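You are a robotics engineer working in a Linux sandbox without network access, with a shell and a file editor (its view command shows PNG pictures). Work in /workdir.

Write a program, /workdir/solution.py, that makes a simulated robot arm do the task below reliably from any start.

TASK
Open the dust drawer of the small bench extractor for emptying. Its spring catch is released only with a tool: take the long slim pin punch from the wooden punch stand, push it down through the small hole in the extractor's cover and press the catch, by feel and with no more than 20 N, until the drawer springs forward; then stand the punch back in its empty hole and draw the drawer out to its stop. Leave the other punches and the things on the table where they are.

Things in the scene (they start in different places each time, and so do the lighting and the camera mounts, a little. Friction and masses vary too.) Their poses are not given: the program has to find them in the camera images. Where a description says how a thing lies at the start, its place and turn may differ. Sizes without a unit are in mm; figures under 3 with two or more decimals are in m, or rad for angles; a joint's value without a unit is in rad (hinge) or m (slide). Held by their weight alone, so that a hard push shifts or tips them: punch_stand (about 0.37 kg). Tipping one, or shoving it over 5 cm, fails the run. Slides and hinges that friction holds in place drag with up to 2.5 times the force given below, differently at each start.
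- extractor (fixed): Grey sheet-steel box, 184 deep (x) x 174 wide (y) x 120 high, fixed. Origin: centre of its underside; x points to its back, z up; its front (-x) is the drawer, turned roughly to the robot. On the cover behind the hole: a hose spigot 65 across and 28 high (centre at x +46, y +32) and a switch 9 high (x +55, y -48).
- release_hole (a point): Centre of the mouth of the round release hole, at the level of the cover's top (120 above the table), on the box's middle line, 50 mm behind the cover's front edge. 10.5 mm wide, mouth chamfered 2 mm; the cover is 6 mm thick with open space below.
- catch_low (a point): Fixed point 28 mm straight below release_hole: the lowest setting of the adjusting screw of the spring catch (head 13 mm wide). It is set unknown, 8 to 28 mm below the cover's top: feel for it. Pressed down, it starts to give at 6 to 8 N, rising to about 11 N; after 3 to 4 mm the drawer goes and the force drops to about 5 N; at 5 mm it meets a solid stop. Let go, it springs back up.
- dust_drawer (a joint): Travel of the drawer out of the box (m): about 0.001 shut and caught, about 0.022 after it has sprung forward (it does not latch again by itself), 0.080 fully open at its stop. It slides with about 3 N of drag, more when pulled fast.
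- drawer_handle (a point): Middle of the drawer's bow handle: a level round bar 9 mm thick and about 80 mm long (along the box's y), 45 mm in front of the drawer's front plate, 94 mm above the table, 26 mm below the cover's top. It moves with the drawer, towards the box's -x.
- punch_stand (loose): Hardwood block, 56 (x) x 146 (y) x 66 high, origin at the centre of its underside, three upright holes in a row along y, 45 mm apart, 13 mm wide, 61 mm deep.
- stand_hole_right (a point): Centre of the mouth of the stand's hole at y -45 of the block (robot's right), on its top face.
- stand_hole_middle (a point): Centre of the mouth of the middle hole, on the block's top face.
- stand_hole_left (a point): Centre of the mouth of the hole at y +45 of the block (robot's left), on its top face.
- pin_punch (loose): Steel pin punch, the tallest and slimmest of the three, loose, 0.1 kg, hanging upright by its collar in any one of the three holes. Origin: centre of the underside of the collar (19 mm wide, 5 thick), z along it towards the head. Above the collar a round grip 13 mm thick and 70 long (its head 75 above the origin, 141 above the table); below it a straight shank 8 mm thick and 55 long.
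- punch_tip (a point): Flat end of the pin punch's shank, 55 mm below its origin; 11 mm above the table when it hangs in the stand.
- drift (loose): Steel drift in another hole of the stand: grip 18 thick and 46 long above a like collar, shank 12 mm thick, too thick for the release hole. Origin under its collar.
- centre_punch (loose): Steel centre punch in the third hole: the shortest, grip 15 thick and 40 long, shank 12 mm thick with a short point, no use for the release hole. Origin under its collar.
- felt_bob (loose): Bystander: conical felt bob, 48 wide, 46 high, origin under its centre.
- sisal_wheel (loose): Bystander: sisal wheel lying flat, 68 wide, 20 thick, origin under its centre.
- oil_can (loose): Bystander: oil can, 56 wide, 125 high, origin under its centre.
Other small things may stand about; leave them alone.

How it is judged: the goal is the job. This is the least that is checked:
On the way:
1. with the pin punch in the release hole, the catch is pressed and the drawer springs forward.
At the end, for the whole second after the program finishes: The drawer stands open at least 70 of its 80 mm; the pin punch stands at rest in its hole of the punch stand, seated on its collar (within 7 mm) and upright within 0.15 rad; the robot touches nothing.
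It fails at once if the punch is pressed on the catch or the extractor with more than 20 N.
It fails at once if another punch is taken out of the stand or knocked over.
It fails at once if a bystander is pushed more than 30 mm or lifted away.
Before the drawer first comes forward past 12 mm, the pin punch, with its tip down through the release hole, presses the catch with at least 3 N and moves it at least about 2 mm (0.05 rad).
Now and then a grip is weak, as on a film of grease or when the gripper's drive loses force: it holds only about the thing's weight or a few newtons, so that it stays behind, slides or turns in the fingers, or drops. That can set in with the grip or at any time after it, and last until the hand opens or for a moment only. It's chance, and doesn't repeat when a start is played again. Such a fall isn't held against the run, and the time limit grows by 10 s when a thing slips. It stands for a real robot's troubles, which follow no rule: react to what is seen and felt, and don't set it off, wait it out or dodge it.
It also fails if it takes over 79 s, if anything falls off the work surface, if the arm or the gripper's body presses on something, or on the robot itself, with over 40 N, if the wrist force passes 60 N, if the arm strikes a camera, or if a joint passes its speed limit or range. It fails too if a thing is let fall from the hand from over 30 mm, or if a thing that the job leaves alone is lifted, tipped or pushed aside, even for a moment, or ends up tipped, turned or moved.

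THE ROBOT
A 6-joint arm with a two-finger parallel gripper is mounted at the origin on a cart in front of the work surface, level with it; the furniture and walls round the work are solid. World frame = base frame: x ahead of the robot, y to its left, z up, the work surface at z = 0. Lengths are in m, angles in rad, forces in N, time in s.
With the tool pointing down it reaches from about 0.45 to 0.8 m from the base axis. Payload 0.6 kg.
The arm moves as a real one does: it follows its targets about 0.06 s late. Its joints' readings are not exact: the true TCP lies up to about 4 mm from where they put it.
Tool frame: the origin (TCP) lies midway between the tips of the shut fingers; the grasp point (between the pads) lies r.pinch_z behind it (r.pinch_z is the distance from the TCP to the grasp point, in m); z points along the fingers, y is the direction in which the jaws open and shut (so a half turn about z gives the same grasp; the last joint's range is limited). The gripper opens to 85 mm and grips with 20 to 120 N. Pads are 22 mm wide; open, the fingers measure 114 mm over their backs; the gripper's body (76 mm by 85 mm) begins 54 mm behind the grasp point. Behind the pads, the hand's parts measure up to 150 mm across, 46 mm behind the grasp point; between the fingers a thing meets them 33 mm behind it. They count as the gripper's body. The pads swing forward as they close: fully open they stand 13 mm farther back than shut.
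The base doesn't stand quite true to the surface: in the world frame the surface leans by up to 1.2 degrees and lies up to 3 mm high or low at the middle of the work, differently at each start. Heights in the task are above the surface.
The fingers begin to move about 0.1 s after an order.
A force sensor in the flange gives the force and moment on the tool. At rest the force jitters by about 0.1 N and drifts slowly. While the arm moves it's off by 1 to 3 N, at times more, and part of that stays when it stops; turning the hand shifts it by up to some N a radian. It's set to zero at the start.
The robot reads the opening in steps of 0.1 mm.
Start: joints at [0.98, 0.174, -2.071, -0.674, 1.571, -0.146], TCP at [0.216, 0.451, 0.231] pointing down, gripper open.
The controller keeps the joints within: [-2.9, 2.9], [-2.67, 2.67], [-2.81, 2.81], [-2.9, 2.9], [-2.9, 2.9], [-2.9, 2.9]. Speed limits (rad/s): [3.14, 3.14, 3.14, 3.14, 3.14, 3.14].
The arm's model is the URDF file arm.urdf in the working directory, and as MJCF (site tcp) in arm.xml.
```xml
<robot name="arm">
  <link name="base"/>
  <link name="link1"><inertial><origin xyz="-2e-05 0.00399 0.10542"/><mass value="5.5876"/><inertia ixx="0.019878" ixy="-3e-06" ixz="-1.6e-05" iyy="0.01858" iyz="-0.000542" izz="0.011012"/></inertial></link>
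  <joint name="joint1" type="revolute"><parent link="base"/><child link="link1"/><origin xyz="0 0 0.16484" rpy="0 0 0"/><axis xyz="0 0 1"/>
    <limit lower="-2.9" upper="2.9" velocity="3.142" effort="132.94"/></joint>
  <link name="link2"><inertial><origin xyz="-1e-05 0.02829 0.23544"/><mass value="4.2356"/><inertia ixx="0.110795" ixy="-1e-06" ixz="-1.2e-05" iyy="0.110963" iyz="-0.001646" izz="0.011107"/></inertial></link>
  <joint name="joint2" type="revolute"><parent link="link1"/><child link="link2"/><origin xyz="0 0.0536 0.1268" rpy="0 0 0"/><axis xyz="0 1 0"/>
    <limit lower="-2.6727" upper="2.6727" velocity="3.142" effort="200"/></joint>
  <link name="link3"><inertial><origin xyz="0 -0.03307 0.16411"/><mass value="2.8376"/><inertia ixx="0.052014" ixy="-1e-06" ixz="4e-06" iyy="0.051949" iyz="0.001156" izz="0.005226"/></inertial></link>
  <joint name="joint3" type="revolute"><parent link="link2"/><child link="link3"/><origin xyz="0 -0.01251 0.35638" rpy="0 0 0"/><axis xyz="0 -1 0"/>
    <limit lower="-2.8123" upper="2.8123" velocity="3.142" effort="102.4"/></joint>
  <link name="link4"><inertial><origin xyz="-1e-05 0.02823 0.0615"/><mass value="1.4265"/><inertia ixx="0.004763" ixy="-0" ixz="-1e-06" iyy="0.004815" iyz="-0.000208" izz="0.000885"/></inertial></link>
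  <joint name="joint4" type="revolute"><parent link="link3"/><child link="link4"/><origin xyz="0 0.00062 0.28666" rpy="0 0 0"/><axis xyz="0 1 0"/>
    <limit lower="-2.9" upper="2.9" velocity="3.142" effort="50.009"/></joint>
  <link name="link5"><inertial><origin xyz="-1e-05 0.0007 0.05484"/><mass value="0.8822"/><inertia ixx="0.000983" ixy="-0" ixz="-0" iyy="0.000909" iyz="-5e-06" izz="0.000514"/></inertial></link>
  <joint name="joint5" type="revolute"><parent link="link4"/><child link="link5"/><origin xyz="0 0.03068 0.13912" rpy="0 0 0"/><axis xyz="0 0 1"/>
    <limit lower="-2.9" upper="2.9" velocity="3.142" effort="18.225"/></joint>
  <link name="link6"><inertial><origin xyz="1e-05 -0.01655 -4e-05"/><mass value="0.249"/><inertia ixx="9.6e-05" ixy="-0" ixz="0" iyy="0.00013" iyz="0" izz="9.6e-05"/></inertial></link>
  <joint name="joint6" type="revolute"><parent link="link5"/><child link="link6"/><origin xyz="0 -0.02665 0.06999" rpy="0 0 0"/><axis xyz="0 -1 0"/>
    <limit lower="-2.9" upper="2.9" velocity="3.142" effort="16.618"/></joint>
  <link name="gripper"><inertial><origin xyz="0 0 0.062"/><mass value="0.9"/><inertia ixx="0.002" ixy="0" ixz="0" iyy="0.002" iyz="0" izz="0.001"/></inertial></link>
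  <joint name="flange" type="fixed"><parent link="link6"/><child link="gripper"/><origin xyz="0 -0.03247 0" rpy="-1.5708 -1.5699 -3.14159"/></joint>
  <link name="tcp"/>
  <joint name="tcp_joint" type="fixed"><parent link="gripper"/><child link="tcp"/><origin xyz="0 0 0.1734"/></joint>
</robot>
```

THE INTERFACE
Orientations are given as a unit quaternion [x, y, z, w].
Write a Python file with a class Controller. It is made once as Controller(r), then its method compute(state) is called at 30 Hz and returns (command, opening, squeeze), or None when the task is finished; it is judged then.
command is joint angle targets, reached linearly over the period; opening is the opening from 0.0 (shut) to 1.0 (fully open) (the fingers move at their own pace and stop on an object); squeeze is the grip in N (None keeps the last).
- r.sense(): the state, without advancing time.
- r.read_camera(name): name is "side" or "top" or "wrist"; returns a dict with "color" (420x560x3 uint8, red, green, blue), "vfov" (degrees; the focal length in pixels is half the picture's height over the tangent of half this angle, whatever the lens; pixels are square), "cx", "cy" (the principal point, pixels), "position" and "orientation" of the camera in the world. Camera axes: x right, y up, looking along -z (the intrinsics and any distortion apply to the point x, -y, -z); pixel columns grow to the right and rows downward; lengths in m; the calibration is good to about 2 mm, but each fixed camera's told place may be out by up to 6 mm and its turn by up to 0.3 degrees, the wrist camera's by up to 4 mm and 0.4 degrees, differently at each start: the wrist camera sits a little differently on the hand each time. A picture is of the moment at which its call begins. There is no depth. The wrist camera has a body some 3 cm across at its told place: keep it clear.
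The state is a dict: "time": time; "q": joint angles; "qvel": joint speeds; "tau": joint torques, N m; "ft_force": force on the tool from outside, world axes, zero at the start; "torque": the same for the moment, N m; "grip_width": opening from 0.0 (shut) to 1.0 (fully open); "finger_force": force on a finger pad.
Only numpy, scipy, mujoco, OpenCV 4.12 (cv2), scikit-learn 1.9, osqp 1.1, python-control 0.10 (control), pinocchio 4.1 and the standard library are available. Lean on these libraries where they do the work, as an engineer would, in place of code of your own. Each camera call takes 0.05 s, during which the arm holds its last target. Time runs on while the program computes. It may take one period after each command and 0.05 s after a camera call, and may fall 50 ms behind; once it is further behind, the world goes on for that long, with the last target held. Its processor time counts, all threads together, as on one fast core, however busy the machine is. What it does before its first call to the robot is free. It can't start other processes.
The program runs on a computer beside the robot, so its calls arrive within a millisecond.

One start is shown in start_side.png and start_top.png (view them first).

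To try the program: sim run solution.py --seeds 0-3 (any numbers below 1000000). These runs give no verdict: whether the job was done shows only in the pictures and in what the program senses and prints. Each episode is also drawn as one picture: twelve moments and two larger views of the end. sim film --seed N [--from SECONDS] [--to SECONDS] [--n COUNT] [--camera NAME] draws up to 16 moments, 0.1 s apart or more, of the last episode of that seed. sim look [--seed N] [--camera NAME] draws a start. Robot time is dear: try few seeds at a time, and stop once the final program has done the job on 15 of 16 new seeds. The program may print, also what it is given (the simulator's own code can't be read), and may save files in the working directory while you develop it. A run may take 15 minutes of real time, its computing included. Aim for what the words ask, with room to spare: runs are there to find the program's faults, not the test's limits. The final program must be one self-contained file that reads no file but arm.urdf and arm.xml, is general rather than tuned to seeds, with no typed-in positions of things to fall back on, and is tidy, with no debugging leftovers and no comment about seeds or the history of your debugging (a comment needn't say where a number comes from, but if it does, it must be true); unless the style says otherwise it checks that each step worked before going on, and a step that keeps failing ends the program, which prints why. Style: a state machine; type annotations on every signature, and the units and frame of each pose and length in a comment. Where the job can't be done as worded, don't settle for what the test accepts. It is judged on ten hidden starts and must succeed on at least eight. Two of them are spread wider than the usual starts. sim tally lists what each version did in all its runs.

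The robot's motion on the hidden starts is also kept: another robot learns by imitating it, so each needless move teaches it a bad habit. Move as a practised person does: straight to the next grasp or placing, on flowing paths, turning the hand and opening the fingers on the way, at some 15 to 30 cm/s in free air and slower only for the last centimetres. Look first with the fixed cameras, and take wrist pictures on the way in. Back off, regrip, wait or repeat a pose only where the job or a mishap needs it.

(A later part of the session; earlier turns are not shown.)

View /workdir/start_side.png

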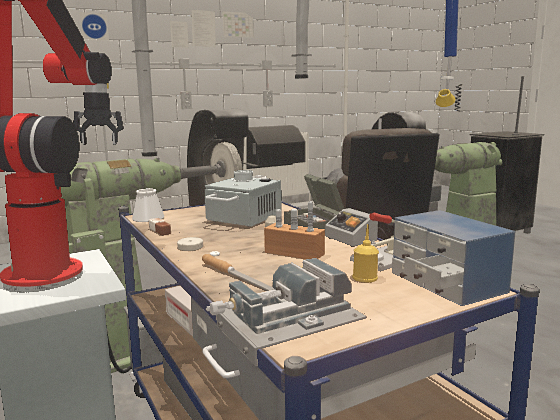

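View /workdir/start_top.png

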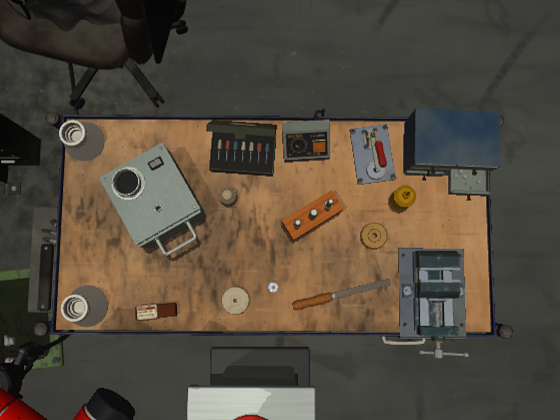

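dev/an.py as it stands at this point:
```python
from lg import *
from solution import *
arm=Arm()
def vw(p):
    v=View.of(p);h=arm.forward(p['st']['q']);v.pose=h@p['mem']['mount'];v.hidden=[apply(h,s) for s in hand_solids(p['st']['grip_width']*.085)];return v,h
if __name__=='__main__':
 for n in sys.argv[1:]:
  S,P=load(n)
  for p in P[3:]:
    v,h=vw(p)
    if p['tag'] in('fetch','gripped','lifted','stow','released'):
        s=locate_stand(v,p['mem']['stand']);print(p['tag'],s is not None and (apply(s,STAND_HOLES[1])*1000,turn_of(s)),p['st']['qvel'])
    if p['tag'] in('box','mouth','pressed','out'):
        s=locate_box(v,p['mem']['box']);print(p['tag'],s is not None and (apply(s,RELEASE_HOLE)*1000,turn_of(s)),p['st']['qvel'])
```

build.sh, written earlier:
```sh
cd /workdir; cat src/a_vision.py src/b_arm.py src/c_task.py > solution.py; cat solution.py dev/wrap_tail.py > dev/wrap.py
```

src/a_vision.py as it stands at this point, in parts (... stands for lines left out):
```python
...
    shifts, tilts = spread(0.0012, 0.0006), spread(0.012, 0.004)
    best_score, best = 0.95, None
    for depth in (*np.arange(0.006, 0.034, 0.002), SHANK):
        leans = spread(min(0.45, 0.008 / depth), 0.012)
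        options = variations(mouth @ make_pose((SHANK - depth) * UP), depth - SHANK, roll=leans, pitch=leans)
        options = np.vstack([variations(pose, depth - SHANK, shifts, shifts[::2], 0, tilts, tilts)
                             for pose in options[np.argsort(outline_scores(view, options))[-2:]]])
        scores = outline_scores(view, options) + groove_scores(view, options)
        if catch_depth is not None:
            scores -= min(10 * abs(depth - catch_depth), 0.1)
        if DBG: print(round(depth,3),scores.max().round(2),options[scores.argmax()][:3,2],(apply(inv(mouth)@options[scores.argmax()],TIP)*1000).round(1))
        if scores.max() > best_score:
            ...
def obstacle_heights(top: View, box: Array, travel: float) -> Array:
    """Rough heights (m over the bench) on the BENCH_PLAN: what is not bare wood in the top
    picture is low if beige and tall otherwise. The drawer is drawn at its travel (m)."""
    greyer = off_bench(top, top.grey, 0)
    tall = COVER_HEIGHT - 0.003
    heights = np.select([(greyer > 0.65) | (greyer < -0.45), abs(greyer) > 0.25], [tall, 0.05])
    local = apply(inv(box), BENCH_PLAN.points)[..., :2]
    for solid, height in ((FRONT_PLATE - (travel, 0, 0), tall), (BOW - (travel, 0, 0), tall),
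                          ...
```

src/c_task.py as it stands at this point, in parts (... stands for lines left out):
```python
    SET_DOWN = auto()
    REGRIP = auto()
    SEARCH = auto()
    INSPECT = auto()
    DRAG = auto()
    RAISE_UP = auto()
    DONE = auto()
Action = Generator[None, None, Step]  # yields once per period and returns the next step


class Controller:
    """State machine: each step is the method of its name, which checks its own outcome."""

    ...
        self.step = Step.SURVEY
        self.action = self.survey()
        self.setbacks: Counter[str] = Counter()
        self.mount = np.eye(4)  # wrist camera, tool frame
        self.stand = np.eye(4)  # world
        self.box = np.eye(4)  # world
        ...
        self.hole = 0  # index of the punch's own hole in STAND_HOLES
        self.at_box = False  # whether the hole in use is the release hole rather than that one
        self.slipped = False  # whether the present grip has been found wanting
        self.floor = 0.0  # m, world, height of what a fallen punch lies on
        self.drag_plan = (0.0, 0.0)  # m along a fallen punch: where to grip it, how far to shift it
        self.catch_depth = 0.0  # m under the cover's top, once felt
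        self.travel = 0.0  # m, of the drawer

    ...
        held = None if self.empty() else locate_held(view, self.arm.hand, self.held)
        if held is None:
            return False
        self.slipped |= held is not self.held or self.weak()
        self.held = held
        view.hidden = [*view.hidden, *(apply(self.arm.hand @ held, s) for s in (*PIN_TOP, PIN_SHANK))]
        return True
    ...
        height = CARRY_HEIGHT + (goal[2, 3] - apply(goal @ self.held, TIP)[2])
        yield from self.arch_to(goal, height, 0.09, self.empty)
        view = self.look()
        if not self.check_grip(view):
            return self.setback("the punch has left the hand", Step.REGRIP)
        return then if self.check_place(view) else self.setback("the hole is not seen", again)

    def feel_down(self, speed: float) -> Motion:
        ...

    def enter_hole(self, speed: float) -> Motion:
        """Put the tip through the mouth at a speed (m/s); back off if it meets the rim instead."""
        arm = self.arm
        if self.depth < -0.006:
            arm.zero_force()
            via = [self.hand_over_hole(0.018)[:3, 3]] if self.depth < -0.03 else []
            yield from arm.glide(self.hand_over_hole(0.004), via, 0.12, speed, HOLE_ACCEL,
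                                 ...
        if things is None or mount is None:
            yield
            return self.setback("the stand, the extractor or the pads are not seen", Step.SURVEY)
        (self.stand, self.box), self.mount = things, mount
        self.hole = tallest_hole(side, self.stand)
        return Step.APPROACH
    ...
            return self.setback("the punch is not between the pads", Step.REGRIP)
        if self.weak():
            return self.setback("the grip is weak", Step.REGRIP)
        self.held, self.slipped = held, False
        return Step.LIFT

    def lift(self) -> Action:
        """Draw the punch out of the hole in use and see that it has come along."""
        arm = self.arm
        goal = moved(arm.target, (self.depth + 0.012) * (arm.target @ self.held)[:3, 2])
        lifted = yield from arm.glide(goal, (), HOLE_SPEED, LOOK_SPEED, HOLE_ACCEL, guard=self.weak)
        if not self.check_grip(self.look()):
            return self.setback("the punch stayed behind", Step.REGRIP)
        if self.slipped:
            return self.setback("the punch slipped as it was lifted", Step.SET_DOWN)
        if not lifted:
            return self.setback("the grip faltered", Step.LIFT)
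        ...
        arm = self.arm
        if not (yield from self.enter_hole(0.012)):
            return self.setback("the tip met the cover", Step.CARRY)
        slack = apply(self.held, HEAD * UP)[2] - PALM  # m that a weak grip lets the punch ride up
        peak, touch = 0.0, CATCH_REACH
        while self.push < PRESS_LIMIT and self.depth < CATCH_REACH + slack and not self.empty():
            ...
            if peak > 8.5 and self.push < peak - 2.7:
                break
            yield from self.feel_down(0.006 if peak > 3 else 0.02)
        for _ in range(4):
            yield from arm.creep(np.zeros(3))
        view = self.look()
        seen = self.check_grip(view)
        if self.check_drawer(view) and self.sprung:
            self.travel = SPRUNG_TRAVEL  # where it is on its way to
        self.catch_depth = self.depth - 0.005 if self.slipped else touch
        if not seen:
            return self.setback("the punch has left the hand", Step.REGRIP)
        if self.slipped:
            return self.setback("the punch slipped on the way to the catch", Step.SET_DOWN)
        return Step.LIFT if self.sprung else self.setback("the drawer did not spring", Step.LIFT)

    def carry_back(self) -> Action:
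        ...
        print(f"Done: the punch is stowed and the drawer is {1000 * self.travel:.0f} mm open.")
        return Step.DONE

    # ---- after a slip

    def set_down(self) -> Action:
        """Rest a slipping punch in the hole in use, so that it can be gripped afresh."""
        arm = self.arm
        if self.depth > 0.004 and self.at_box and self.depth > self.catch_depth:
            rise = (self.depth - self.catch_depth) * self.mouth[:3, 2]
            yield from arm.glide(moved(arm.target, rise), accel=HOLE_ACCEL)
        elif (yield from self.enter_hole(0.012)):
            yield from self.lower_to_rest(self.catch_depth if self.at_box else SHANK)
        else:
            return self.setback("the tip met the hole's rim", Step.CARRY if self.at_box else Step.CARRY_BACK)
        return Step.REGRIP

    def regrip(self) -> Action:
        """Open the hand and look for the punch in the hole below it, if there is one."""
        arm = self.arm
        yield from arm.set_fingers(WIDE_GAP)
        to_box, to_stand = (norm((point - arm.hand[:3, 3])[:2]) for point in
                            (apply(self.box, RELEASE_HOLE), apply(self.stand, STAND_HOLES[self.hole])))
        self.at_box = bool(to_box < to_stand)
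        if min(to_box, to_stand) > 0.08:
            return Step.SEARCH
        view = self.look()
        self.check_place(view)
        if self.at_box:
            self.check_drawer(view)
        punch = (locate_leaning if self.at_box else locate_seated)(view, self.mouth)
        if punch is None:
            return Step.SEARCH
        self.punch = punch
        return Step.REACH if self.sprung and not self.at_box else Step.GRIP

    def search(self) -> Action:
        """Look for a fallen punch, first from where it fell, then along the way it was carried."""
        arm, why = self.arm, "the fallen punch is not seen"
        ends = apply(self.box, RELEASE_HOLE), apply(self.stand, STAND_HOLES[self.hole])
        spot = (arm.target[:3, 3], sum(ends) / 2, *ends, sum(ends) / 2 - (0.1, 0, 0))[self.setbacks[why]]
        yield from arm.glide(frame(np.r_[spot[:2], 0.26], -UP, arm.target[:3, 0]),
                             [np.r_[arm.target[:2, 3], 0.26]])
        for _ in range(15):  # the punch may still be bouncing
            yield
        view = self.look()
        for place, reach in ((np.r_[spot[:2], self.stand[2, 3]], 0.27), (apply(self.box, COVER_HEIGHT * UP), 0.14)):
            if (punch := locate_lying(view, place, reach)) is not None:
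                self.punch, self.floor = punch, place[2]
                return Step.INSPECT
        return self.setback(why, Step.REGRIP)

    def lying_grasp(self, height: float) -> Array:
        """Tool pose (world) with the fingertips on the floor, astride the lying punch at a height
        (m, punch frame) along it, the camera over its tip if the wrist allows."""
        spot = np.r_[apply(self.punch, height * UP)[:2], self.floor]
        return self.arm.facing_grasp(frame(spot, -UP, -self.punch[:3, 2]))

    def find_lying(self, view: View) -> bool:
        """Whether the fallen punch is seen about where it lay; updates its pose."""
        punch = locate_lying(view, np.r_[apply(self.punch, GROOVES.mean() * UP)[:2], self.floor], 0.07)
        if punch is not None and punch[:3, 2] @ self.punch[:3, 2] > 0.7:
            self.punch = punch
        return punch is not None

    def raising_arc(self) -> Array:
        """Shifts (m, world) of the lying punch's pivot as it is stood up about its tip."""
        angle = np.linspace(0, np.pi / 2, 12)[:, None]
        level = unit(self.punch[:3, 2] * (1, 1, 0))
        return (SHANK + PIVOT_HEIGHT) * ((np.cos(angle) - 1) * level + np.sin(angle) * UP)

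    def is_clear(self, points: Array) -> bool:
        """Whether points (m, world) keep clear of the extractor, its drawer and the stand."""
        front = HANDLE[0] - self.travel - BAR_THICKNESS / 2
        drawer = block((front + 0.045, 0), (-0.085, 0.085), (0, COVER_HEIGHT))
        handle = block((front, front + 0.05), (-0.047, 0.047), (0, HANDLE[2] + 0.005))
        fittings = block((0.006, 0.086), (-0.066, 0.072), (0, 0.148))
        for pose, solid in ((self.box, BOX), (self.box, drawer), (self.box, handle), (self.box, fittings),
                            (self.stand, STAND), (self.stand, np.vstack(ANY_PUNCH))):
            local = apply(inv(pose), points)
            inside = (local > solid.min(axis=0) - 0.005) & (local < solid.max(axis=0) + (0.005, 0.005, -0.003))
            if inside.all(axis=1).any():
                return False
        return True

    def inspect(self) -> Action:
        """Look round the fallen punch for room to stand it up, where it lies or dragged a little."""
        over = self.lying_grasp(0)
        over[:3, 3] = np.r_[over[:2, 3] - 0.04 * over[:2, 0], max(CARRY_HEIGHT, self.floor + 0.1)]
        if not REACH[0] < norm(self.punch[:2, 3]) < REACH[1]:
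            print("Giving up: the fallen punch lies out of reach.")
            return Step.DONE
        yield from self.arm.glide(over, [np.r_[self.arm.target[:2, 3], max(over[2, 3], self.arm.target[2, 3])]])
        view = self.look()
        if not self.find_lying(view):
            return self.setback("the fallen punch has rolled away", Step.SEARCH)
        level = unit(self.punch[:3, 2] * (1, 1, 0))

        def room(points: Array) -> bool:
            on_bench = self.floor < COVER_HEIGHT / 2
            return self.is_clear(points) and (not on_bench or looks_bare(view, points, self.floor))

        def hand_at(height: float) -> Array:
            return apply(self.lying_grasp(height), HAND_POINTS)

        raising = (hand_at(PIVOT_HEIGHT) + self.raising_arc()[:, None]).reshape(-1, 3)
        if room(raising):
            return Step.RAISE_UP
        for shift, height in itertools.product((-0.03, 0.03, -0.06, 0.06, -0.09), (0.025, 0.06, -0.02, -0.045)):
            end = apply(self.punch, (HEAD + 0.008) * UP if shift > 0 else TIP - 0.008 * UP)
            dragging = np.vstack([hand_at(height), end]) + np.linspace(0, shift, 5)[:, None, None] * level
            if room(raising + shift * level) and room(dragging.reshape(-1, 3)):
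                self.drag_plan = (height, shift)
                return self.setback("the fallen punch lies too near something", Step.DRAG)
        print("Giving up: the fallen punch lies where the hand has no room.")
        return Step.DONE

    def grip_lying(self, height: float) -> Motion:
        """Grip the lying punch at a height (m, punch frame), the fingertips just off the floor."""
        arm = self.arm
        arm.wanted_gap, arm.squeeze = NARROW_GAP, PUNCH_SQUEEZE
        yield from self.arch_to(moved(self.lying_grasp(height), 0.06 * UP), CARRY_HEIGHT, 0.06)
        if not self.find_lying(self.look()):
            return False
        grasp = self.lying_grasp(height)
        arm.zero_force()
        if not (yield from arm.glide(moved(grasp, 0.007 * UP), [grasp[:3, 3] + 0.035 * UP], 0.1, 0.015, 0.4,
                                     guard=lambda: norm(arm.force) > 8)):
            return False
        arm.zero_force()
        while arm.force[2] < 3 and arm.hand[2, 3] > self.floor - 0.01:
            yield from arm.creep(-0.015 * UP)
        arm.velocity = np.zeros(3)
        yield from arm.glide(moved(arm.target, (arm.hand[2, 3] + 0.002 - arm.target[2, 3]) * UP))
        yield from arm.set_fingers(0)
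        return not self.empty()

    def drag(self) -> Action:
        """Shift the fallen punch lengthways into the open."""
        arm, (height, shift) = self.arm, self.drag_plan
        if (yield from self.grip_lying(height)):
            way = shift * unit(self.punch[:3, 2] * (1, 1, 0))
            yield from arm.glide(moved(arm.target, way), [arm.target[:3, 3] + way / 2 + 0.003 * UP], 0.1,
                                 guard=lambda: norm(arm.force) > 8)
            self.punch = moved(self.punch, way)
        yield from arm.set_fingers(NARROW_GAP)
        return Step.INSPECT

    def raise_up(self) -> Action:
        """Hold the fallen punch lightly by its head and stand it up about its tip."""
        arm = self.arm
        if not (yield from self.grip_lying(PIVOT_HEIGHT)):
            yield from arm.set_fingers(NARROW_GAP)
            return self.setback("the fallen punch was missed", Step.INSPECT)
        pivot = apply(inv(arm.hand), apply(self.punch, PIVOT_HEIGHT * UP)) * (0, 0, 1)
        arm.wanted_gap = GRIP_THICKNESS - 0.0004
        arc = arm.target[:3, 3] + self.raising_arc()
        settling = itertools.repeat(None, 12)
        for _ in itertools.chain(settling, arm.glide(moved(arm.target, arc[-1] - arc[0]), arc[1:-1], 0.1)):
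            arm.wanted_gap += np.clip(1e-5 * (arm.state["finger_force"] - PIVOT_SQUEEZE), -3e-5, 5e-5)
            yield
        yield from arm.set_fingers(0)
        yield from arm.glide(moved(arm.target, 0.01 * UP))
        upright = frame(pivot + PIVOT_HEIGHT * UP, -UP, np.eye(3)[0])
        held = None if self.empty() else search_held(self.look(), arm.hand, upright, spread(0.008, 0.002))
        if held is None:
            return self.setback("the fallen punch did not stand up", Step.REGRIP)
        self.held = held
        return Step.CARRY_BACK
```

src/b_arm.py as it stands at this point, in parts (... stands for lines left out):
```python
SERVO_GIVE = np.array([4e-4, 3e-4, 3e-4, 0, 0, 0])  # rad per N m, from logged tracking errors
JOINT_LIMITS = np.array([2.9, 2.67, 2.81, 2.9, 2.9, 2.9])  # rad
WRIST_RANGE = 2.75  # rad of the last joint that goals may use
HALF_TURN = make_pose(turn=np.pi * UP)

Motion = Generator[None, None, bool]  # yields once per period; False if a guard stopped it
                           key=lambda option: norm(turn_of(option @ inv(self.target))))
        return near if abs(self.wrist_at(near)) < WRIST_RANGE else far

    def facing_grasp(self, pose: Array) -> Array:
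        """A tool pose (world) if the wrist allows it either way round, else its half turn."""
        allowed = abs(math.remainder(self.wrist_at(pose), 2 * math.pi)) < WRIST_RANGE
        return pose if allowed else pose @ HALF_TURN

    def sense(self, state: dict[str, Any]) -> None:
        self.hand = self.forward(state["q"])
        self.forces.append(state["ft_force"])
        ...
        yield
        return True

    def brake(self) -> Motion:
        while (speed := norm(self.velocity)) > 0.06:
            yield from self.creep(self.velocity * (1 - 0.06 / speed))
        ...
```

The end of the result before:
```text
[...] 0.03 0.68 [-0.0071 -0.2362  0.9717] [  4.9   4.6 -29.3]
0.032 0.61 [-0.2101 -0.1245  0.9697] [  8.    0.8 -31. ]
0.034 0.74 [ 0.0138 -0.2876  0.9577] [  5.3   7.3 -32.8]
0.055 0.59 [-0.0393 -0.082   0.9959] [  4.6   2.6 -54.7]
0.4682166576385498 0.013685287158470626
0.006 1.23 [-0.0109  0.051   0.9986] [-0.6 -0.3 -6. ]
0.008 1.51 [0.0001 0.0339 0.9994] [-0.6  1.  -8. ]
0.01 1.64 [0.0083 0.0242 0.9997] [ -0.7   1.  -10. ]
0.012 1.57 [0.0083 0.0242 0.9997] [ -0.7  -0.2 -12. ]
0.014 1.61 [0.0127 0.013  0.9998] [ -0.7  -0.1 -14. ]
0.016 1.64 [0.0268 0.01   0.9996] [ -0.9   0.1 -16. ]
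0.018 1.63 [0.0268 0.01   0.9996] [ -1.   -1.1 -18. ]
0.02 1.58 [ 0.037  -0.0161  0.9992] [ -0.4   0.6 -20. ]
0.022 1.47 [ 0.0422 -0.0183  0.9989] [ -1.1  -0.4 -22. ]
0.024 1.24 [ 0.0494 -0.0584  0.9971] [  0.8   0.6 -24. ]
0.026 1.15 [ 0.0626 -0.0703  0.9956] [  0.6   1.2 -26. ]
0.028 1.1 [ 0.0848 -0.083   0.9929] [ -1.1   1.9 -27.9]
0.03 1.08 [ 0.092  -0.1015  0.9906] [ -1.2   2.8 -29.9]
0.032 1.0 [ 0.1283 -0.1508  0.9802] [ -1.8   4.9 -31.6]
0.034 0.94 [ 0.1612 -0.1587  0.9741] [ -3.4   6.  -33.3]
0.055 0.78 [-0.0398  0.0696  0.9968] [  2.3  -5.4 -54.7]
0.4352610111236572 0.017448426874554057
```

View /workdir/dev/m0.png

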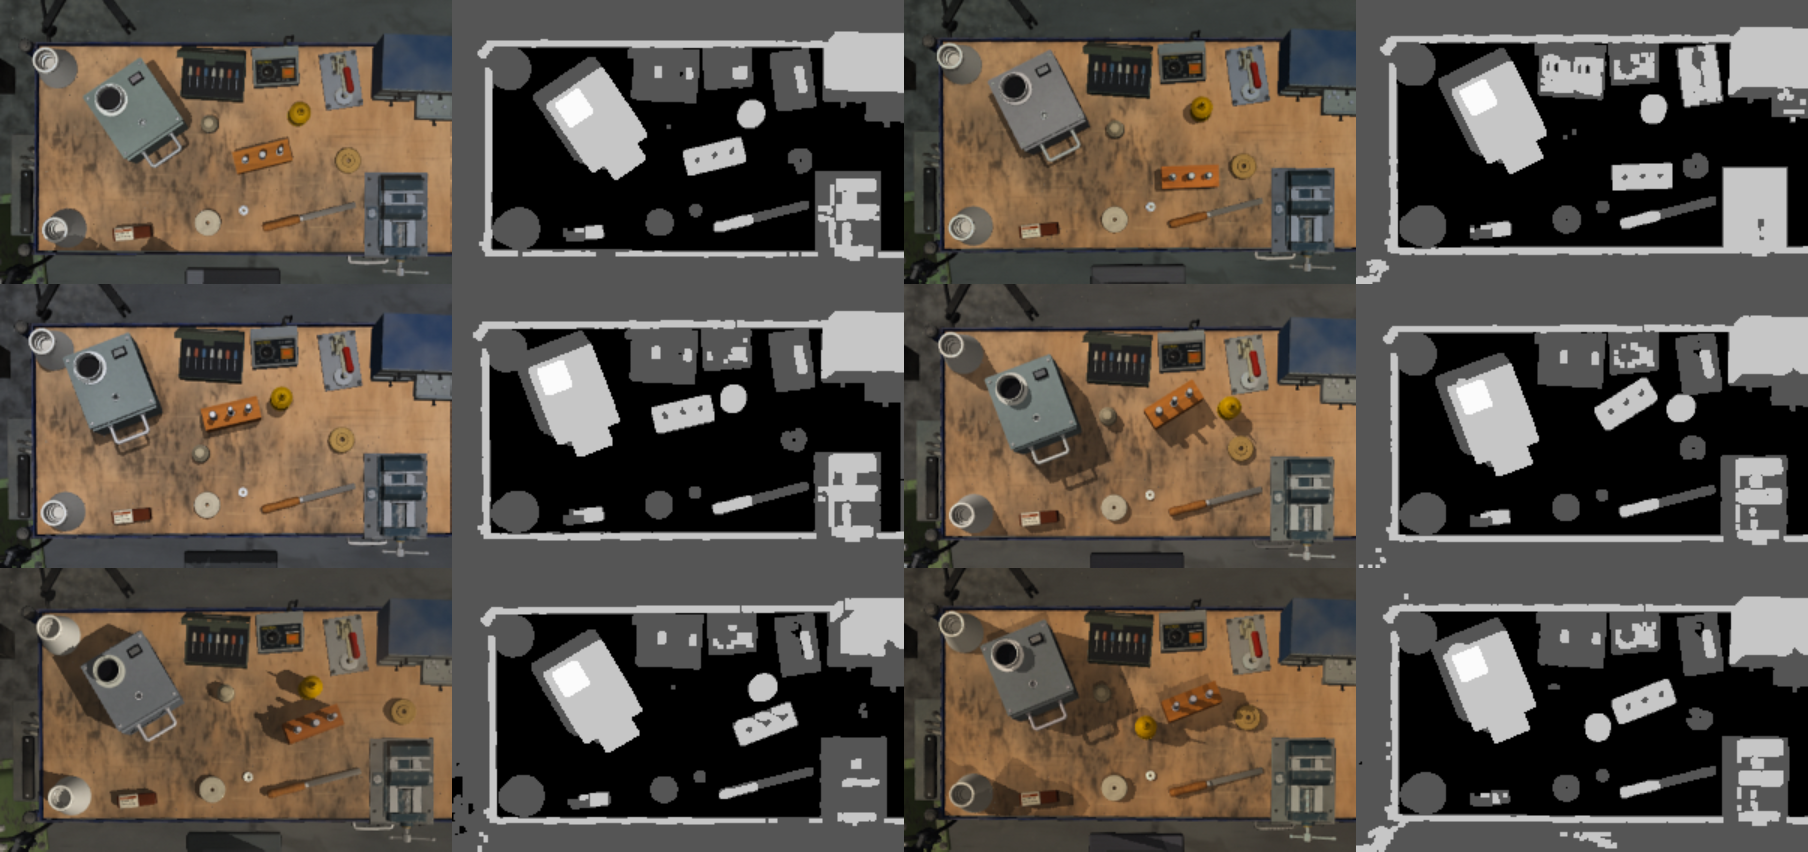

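```bash
cd /workdir; python - <<'E'
import re
s=open('src/a_vision.py').read()
s=s.replace("DBG=0\n","");s=re.sub(r"        if DBG.*\n","",s)
s=s.replace("min(0.45, 0.008 / depth)","min(0.54, 0.008 / depth)")
s=s.replace("scores -= min(10 * abs(depth - catch_depth), 0.1)","scores -= min(25 * abs(depth - catch_depth), 0.2)")
s=s.replace('''    greyer = off_bench(top, top.grey, 0)
''','''    redder, greyer = off_bench(top, top.red, 0), off_bench(top, top.grey, 0)
''').replace("[(greyer > 0.65) | (greyer < -0.45), abs(greyer) > 0.25]","[(redder < -0.21) | (greyer < -0.45), redder < -0.08]")
open('src/a_vision.py','w').write(s)

s=open('src/c_task.py').read()
s=s.replace("    INSPECT = auto()\n    DRAG = auto()","    MOVE_CLEAR = auto()")
s=re.sub(r"        self.slipped = False.*\n","",s)
s=re.sub(r"        self.drag_plan = .*\n","",s)
s=s.replace("        self.slipped |= held is not self.held or self.weak()\n","")
s=s.replace("self.held, self.slipped = held, False","self.held = held")
s=s.replace("self.catch_depth = 0.0  #","self.catch_depth: Optional[float] = None  #")
s=s.replace("        self.mount = np.eye(4)","        self.overview: View  # from the top camera, before the arm moves in\n        self.mount = np.eye(4)")
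s=s.replace("        (self.stand, self.box), self.mount = things, mount","        (self.stand, self.box), self.mount, self.overview = things, mount, top")
s=s.replace('''        arm = self.arm
        goal = moved(arm.target, (self.depth + 0.012)''','''        arm, gripped = self.arm, self.held
        goal = moved(arm.target, (self.depth + 0.012)''')
s=s.replace("        if self.slipped:\n            return self.setback(\"the punch slipped as","        if self.held is not gripped or self.weak():\n            return self.setback(\"the punch slipped as")
s=s.replace('''        arm = self.arm
        if not (yield from self.enter_hole(0.012)):
            return self.setback("the tip met the cover"''','''        arm, gripped = self.arm, self.held
        if not (yield from self.enter_hole(0.012)):
            return self.setback("the tip met the cover"''')
a=s.index("        self.catch_depth = self.depth - 0.005");b=s.index('        return Step.LIFT if self.sprung else')
s=s[:a]+'''        if not seen:
            return self.setback("the punch has left the hand", Step.REGRIP)
        self.catch_depth = touch if self.held is gripped else self.depth - 0.005 * self.sprung
'''+s[b:]
s=s.replace("slack = apply(self.held, HEAD * UP)[2] - PALM  #","slack = max(apply(self.held, HEAD * UP)[2] - PALM, 0) + 0.003  #")
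s=s[:s.index("    # ---- after a slip")]+'''    # ---- after a slip

    def set_down(self) -> Action:
        """Rest a slipping punch in the hole in use, so that it can be gripped afresh."""
        arm = self.arm
        if not (yield from self.enter_hole(0.012)):
            return self.setback("the tip met the rim", Step.CARRY if self.at_box else Step.CARRY_BACK)
        yield from self.lower_to_rest((self.catch_depth or 0.008) if self.at_box else SHANK)
        for _ in range(20):  # a punch let go under load topples
            if self.push < 1:
                break
            yield from arm.creep(0.01 * self.mouth[:3, 2])
        return Step.REGRIP

    def regrip(self) -> Action:
        """Open the hand and look for the punch in the hole below it, if there is one."""
        arm = self.arm
        yield from arm.set_fingers(WIDE_GAP)
        to_box, to_stand = (norm((mouth - arm.hand[:3, 3])[:2]) for mouth in self.both_holes())
        self.at_box = bool(to_box < to_stand)
        if min(to_box, to_stand) > 0.1:
            return Step.SEARCH
        if self.at_box:
            yield from arm.wait(0.5)  # it may be leaning over
        view = self.look()
        self.check_place(view)
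        if self.at_box:
            self.check_drawer(view)
            punch = locate_leaning(view, self.mouth, self.catch_depth)
        else:
            punch = locate_seated(view, self.mouth)
        if punch is None:
            return Step.SEARCH
        self.punch = punch
        return Step.REACH if self.sprung and not self.at_box else Step.GRIP

    # ---- after a fall

    def both_holes(self) -> tuple[Array, Array]:
        """Mouths (m, world) of the release hole and of the punch's own hole."""
        return apply(self.box, RELEASE_HOLE), apply(self.stand, STAND_HOLES[self.hole])

    def lying_grasp(self, punch: Array, height: float) -> Array:
        """Tool pose (world) astride a lying punch (world) at a height (m, punch frame) along it,
        the camera over its tip."""
        return frame(apply(punch, height * UP) - LYING_HEIGHT * UP, -UP, -punch[:3, 2])

    def has_room(self, points: Array) -> bool:
        """Whether points (m, world) keep clear of everything on the bench."""
        return is_clear(self.obstacles, points - (self.stand[2, 3] - 0.004) * UP)

    def can_raise(self, punch: Array) -> bool:
        """Whether the arm has the reach and the room to stand up a lying punch (world)."""
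        grasp = self.lying_grasp(punch, PIVOT_HEIGHT)
        return (self.arm.can_take(grasp)
                and self.has_room(apply(grasp, HAND_POINTS) + raising_arc(punch)[:, None]))

    def search(self) -> Action:
        """Look for a fallen punch, first from where it fell, then along the way it was carried."""
        arm, why, holes = self.arm, "the fallen punch is not seen", self.both_holes()
        midway = sum(holes) / 2
        spot = (arm.target[:3, 3], midway, *holes, midway - (0.1, 0, 0))[self.setbacks[why]]
        yield from arm.glide(frame(np.r_[spot[:2], SEARCH_HEIGHT], -UP, arm.target[:3, 0]),
                             [np.r_[arm.target[:2, 3], SEARCH_HEIGHT]])
        yield from arm.wait(0.5)  # it may be bouncing
        view = self.look()
        punch = locate_lying(view, np.r_[spot[:2], self.stand[2, 3]], 0.27)
        if punch is None:
            punch = locate_lying(view, apply(self.box, COVER_HEIGHT * UP), 0.14)
        if punch is None:
            return self.setback(why, Step.REGRIP)
        self.punch, self.obstacles = punch, obstacle_heights(self.overview, self.box, self.travel)
        if self.can_raise(punch):
            return Step.RAISE_UP
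        return self.setback("the fallen punch lies awkwardly", Step.MOVE_CLEAR)

    def grip_lying(self, grasp: Array) -> Motion:
        """Grip the lying punch at a tool pose (world), corrected by a look on the way down."""
        arm, planned = self.arm, self.punch
        arm.wanted_gap, arm.squeeze = NARROW_GAP, PUNCH_SQUEEZE
        spot = apply(planned, GROOVES.mean() * UP) - LYING_HEIGHT * UP
        over = np.r_[spot[:2] - 0.03 * grasp[:2, 0], max(0.17, spot[2] + 0.08)]
        yield from self.arch_to(moved(grasp, over - grasp[:3, 3]), CARRY_HEIGHT, 0.06)
        punch = locate_lying(self.look(), spot, 0.05)
        if punch is None or norm(punch - planned) > 0.25:
            return False
        self.punch, grasp = punch, punch @ inv(planned) @ grasp
        arm.zero_force()
        via = [np.r_[grasp[:2, 3], over[2] - 0.03]]
        if not (yield from arm.glide(moved(grasp, 0.007 * UP), via, 0.12, 0.015, 0.4, 0.02,
                                     guard=lambda: norm(arm.force) > 8)):
            return False
        arm.zero_force()
        while arm.force[2] < 3 and arm.hand[2, 3] > grasp[2, 3] - 0.01:
            yield from arm.creep(-0.015 * UP)
        yield from arm.brake()
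        yield from arm.glide(moved(arm.target, (arm.hand[2, 3] + 0.002 - arm.target[2, 3]) * UP))
        yield from arm.set_fingers(0)
        if self.empty():
            yield from arm.set_fingers(NARROW_GAP)
        return arm.wanted_gap == 0

    def free_place(self) -> Optional[Array]:
        """The nearest pose (world) for the lying punch on bare bench with room to stand it up."""
        spots = BENCH_PLAN.points[::5, ::5][self.obstacles[::5, ::5] == 0]
        spots = spots + (self.stand[2, 3] + LYING_HEIGHT + LYING_SLOPE * GROOVES.mean()) * UP
        heading = self.arm.target[:3, 0]
        for spot in spots[np.argsort(norm(spots - self.punch[:3, 3], axis=1))]:
            for yaw in (0, -0.7, 0.7, -1.4, 1.4):
                axis = unit(apply(make_pose(turn=yaw * UP), -heading) * (1, 1, 0)) - LYING_SLOPE * UP
                place = frame(spot, unit(axis), UP)
                margin = block((-LYING_HEIGHT,), (-0.04, -0.02, 0, 0.02, 0.04), spread(0.09, 0.015))
                if self.has_room(apply(place, margin)) and self.can_raise(place):
                    return place
        return None

    def move_clear(self) -> Action:
        """Pick the fallen punch up wherever the fingers fit, and lay it down in the open."""
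        arm = self.arm
        grasps = (self.lying_grasp(self.punch, height) @ flip for flip in (np.eye(4), HALF_TURN)
                  for height in (0.025, 0.045, 0.062, -0.02, -0.035, -0.048))
        grasps = [g for g in grasps if arm.can_take(g) and self.has_room(apply(g, HAND_POINTS))]
        place = self.free_place()
        if not grasps or place is None:
            print("Giving up: the fallen punch lies where the hand has no room.")
            return Step.DONE
        if not (yield from self.grip_lying(min(grasps, key=lambda g: abs(arm.wrist_at(g))))):
            return self.setback("the fallen punch was missed", Step.SEARCH)
        goal = place @ inv(self.punch) @ arm.hand
        if not arm.can_take(goal):
            place = place @ make_pose(turn=(np.pi, 0, 0))
            goal = frame(goal[:3, 3], goal[:3, 2], -goal[:3, 0])
        arm.zero_force()
        yield from arm.glide(moved(arm.target, max(0.17 - arm.target[2, 3], 0.05) * UP),
                             guard=lambda: norm(arm.force) > 15)
        yield from arm.glide(moved(goal, (arm.target[2, 3] - goal[2, 3]) * UP), guard=self.empty)
        arm.zero_force()
        yield from arm.glide(moved(goal, 0.005 * UP), speed=0.15, guard=lambda: arm.force[2] > 6)
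        yield from arm.set_fingers(NARROW_GAP)
        return Step.SEARCH

    def raise_up(self) -> Action:
        """Hold the fallen punch lightly near its head and stand it up about its tip."""
        arm = self.arm
        if not (yield from self.grip_lying(self.lying_grasp(self.punch, PIVOT_HEIGHT))):
            return self.setback("the fallen punch was missed", Step.SEARCH)
        pivot = apply(inv(arm.hand) @ self.punch, PIVOT_HEIGHT * UP) * UP
        arc = arm.target[:3, 3] + raising_arc(self.punch)
        arm.wanted_gap = GRIP_THICKNESS - 0.0004
        rising = arm.glide(moved(arm.target, arc[-1] - arc[0]), arc[1:-1], 0.1)
        for _ in itertools.chain(arm.wait(0.4), rising):
            arm.wanted_gap += np.clip(1e-5 * (arm.state["finger_force"] - PIVOT_SQUEEZE), -3e-5, 5e-5)
            yield
        yield from arm.set_fingers(0)
        yield from arm.glide(moved(arm.target, 0.01 * UP))
        upright = frame(pivot + PIVOT_HEIGHT * UP, -UP, np.eye(3)[0])
        held = None if self.empty() else search_held(self.look(), arm.hand, upright, spread(0.008, 0.002))
        if held is None:
            return self.setback("the fallen punch did not stand up", Step.REGRIP)
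        self.held = held
        return Step.CARRY_BACK
'''
s=s.replace("        self.floor = 0.0  # m, world, height of what a fallen punch lies on\n","        self.obstacles = np.zeros(0)  # m over the bench, on the BENCH_PLAN, after a fall\n")
s=re.sub(r"REACH = \(0.38.*\n","SEARCH_HEIGHT = 0.26  # m of the TCP over the bench\n",s)
s=s.replace('''class Controller:''','''def raising_arc(punch: Array) -> Array:
    """Shifts (m, world) of the pivot of a lying punch (world) as it is stood up about its tip."""
    angle = np.linspace(0, np.pi / 2, 12)[:, None]
    level = unit(punch[:3, 2] * (1, 1, 0))
    return (SHANK + PIVOT_HEIGHT) * ((np.cos(angle) - 1) * level + np.sin(angle) * UP)


class Controller:''')
s=s.replace('''        for _ in range(4):
            yield from arm.creep(np.zeros(3))
''','''        yield from arm.wait(0.13)
''')
s=s.replace('''        if not self.check_grip(view):
            return self.setback("the punch has left the hand", Step.REGRIP)
        return then''','''        if not self.check_grip(view):
            return self.setback("the punch has left the hand", Step.REGRIP)
        return then''')
open('src/c_task.py','w').write(s)
s=open('src/b_arm.py').read()
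a=s.index("    def facing_grasp(");b=s.index("    def sense(")
s=s[:a]+'''    def can_take(self, pose: Array) -> bool:
        """Whether a downward tool pose (world) is in reach, the wrist turning either way round."""
        wrist = math.remainder(self.wrist_at(pose), 2 * math.pi)
        return abs(wrist) < WRIST_RANGE and REACH[0] < norm(pose[:2, 3]) < REACH[1]

'''+s[b:]
s=s.replace("HALF_TURN =","REACH = (0.40, 0.78)  # m from the base's axis, hand pointing down\nHALF_TURN =",1)
s=s.replace('''    def brake(''','''    def wait(self, duration: float) -> Motion:
        """Stand still for a duration (s)."""
        for _ in range(round(duration / PERIOD)):
            yield from self.creep(np.zeros(3))
        return True

    def brake(''')
open('src/b_arm.py','w').write(s)
E
sh dev/build.sh; python - <<'E'
import sys; sys.path.insert(0,'dev')
from an import *
import time
ims=[]
for n in (30,31,32,33,27,29):
  S,P=load(n);top=View.of(P[0]);p=[p for p in P if p['tag']=='search'][0];m=p['mem'];v,h=vw(p)
  c=Controller(None);c.arm.sense(p['st']);c.stand=m['stand'];c.box=m['box'];c.obstacles=H=obstacle_heights(top,c.box,m['travel'])
  pu=locate_lying(v,np.r_[h[:2,3],c.stand[2,3]],.27)
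  if pu is None: pu=locate_lying(v,apply(c.box,COVER_HEIGHT*UP),.14)
  c.punch=pu;t=time.time();pl=c.free_place()
  print(n,c.can_raise(pu),[int(c.arm.can_take(g) and c.has_room(apply(g,HAND_POINTS))) for g in (c.lying_grasp(pu,hh)@f for f in (np.eye(4),HALF_TURN) for hh in (0.025, 0.045, 0.062, -0.02, -0.035, -0.048))],pl is not None,round(time.time()-t,2))
  im=cv2.resize(np.repeat((H*1700).astype(np.uint8)[:,:,None],3,2),None,fx=2,fy=2,interpolation=0)
  for q,col in ((pu,(255,0,0)),(pl,(0,255,0))):
    a,b=[tuple((((apply(q,z*UP)-BENCH_PLAN.points[0,0])[[1,0]]/.004+.5)*2).astype(int).tolist()) for z in (-.055,.075)];cv2.line(im,a,b,col,2);cv2.circle(im,b,4,col,-1)
  ims.append(im[::-1,::-1])
grid(ims,3)
E
```

View /workdir/dev/m0.png

```text
30 False [0, 0, 0, 1, 1, 1, 0, 0, 0, 1, 1, 1] True 0.01
31 False [0, 0, 0, 0, 0, 0, 0, 0, 0, 0, 0, 0] True 0.07
32 False [0, 0, 0, 0, 1, 1, 0, 0, 0, 0, 1, 1] True 0.01
33 False [0, 0, 0, 0, 0, 0, 0, 0, 0, 0, 0, 0] True 0.07
27 True [1, 1, 1, 1, 1, 1, 1, 1, 1, 1, 1, 1] True 0.02
29 False [0, 0, 0, 0, 1, 1, 0, 0, 0, 0, 1, 1] True 0.01
```

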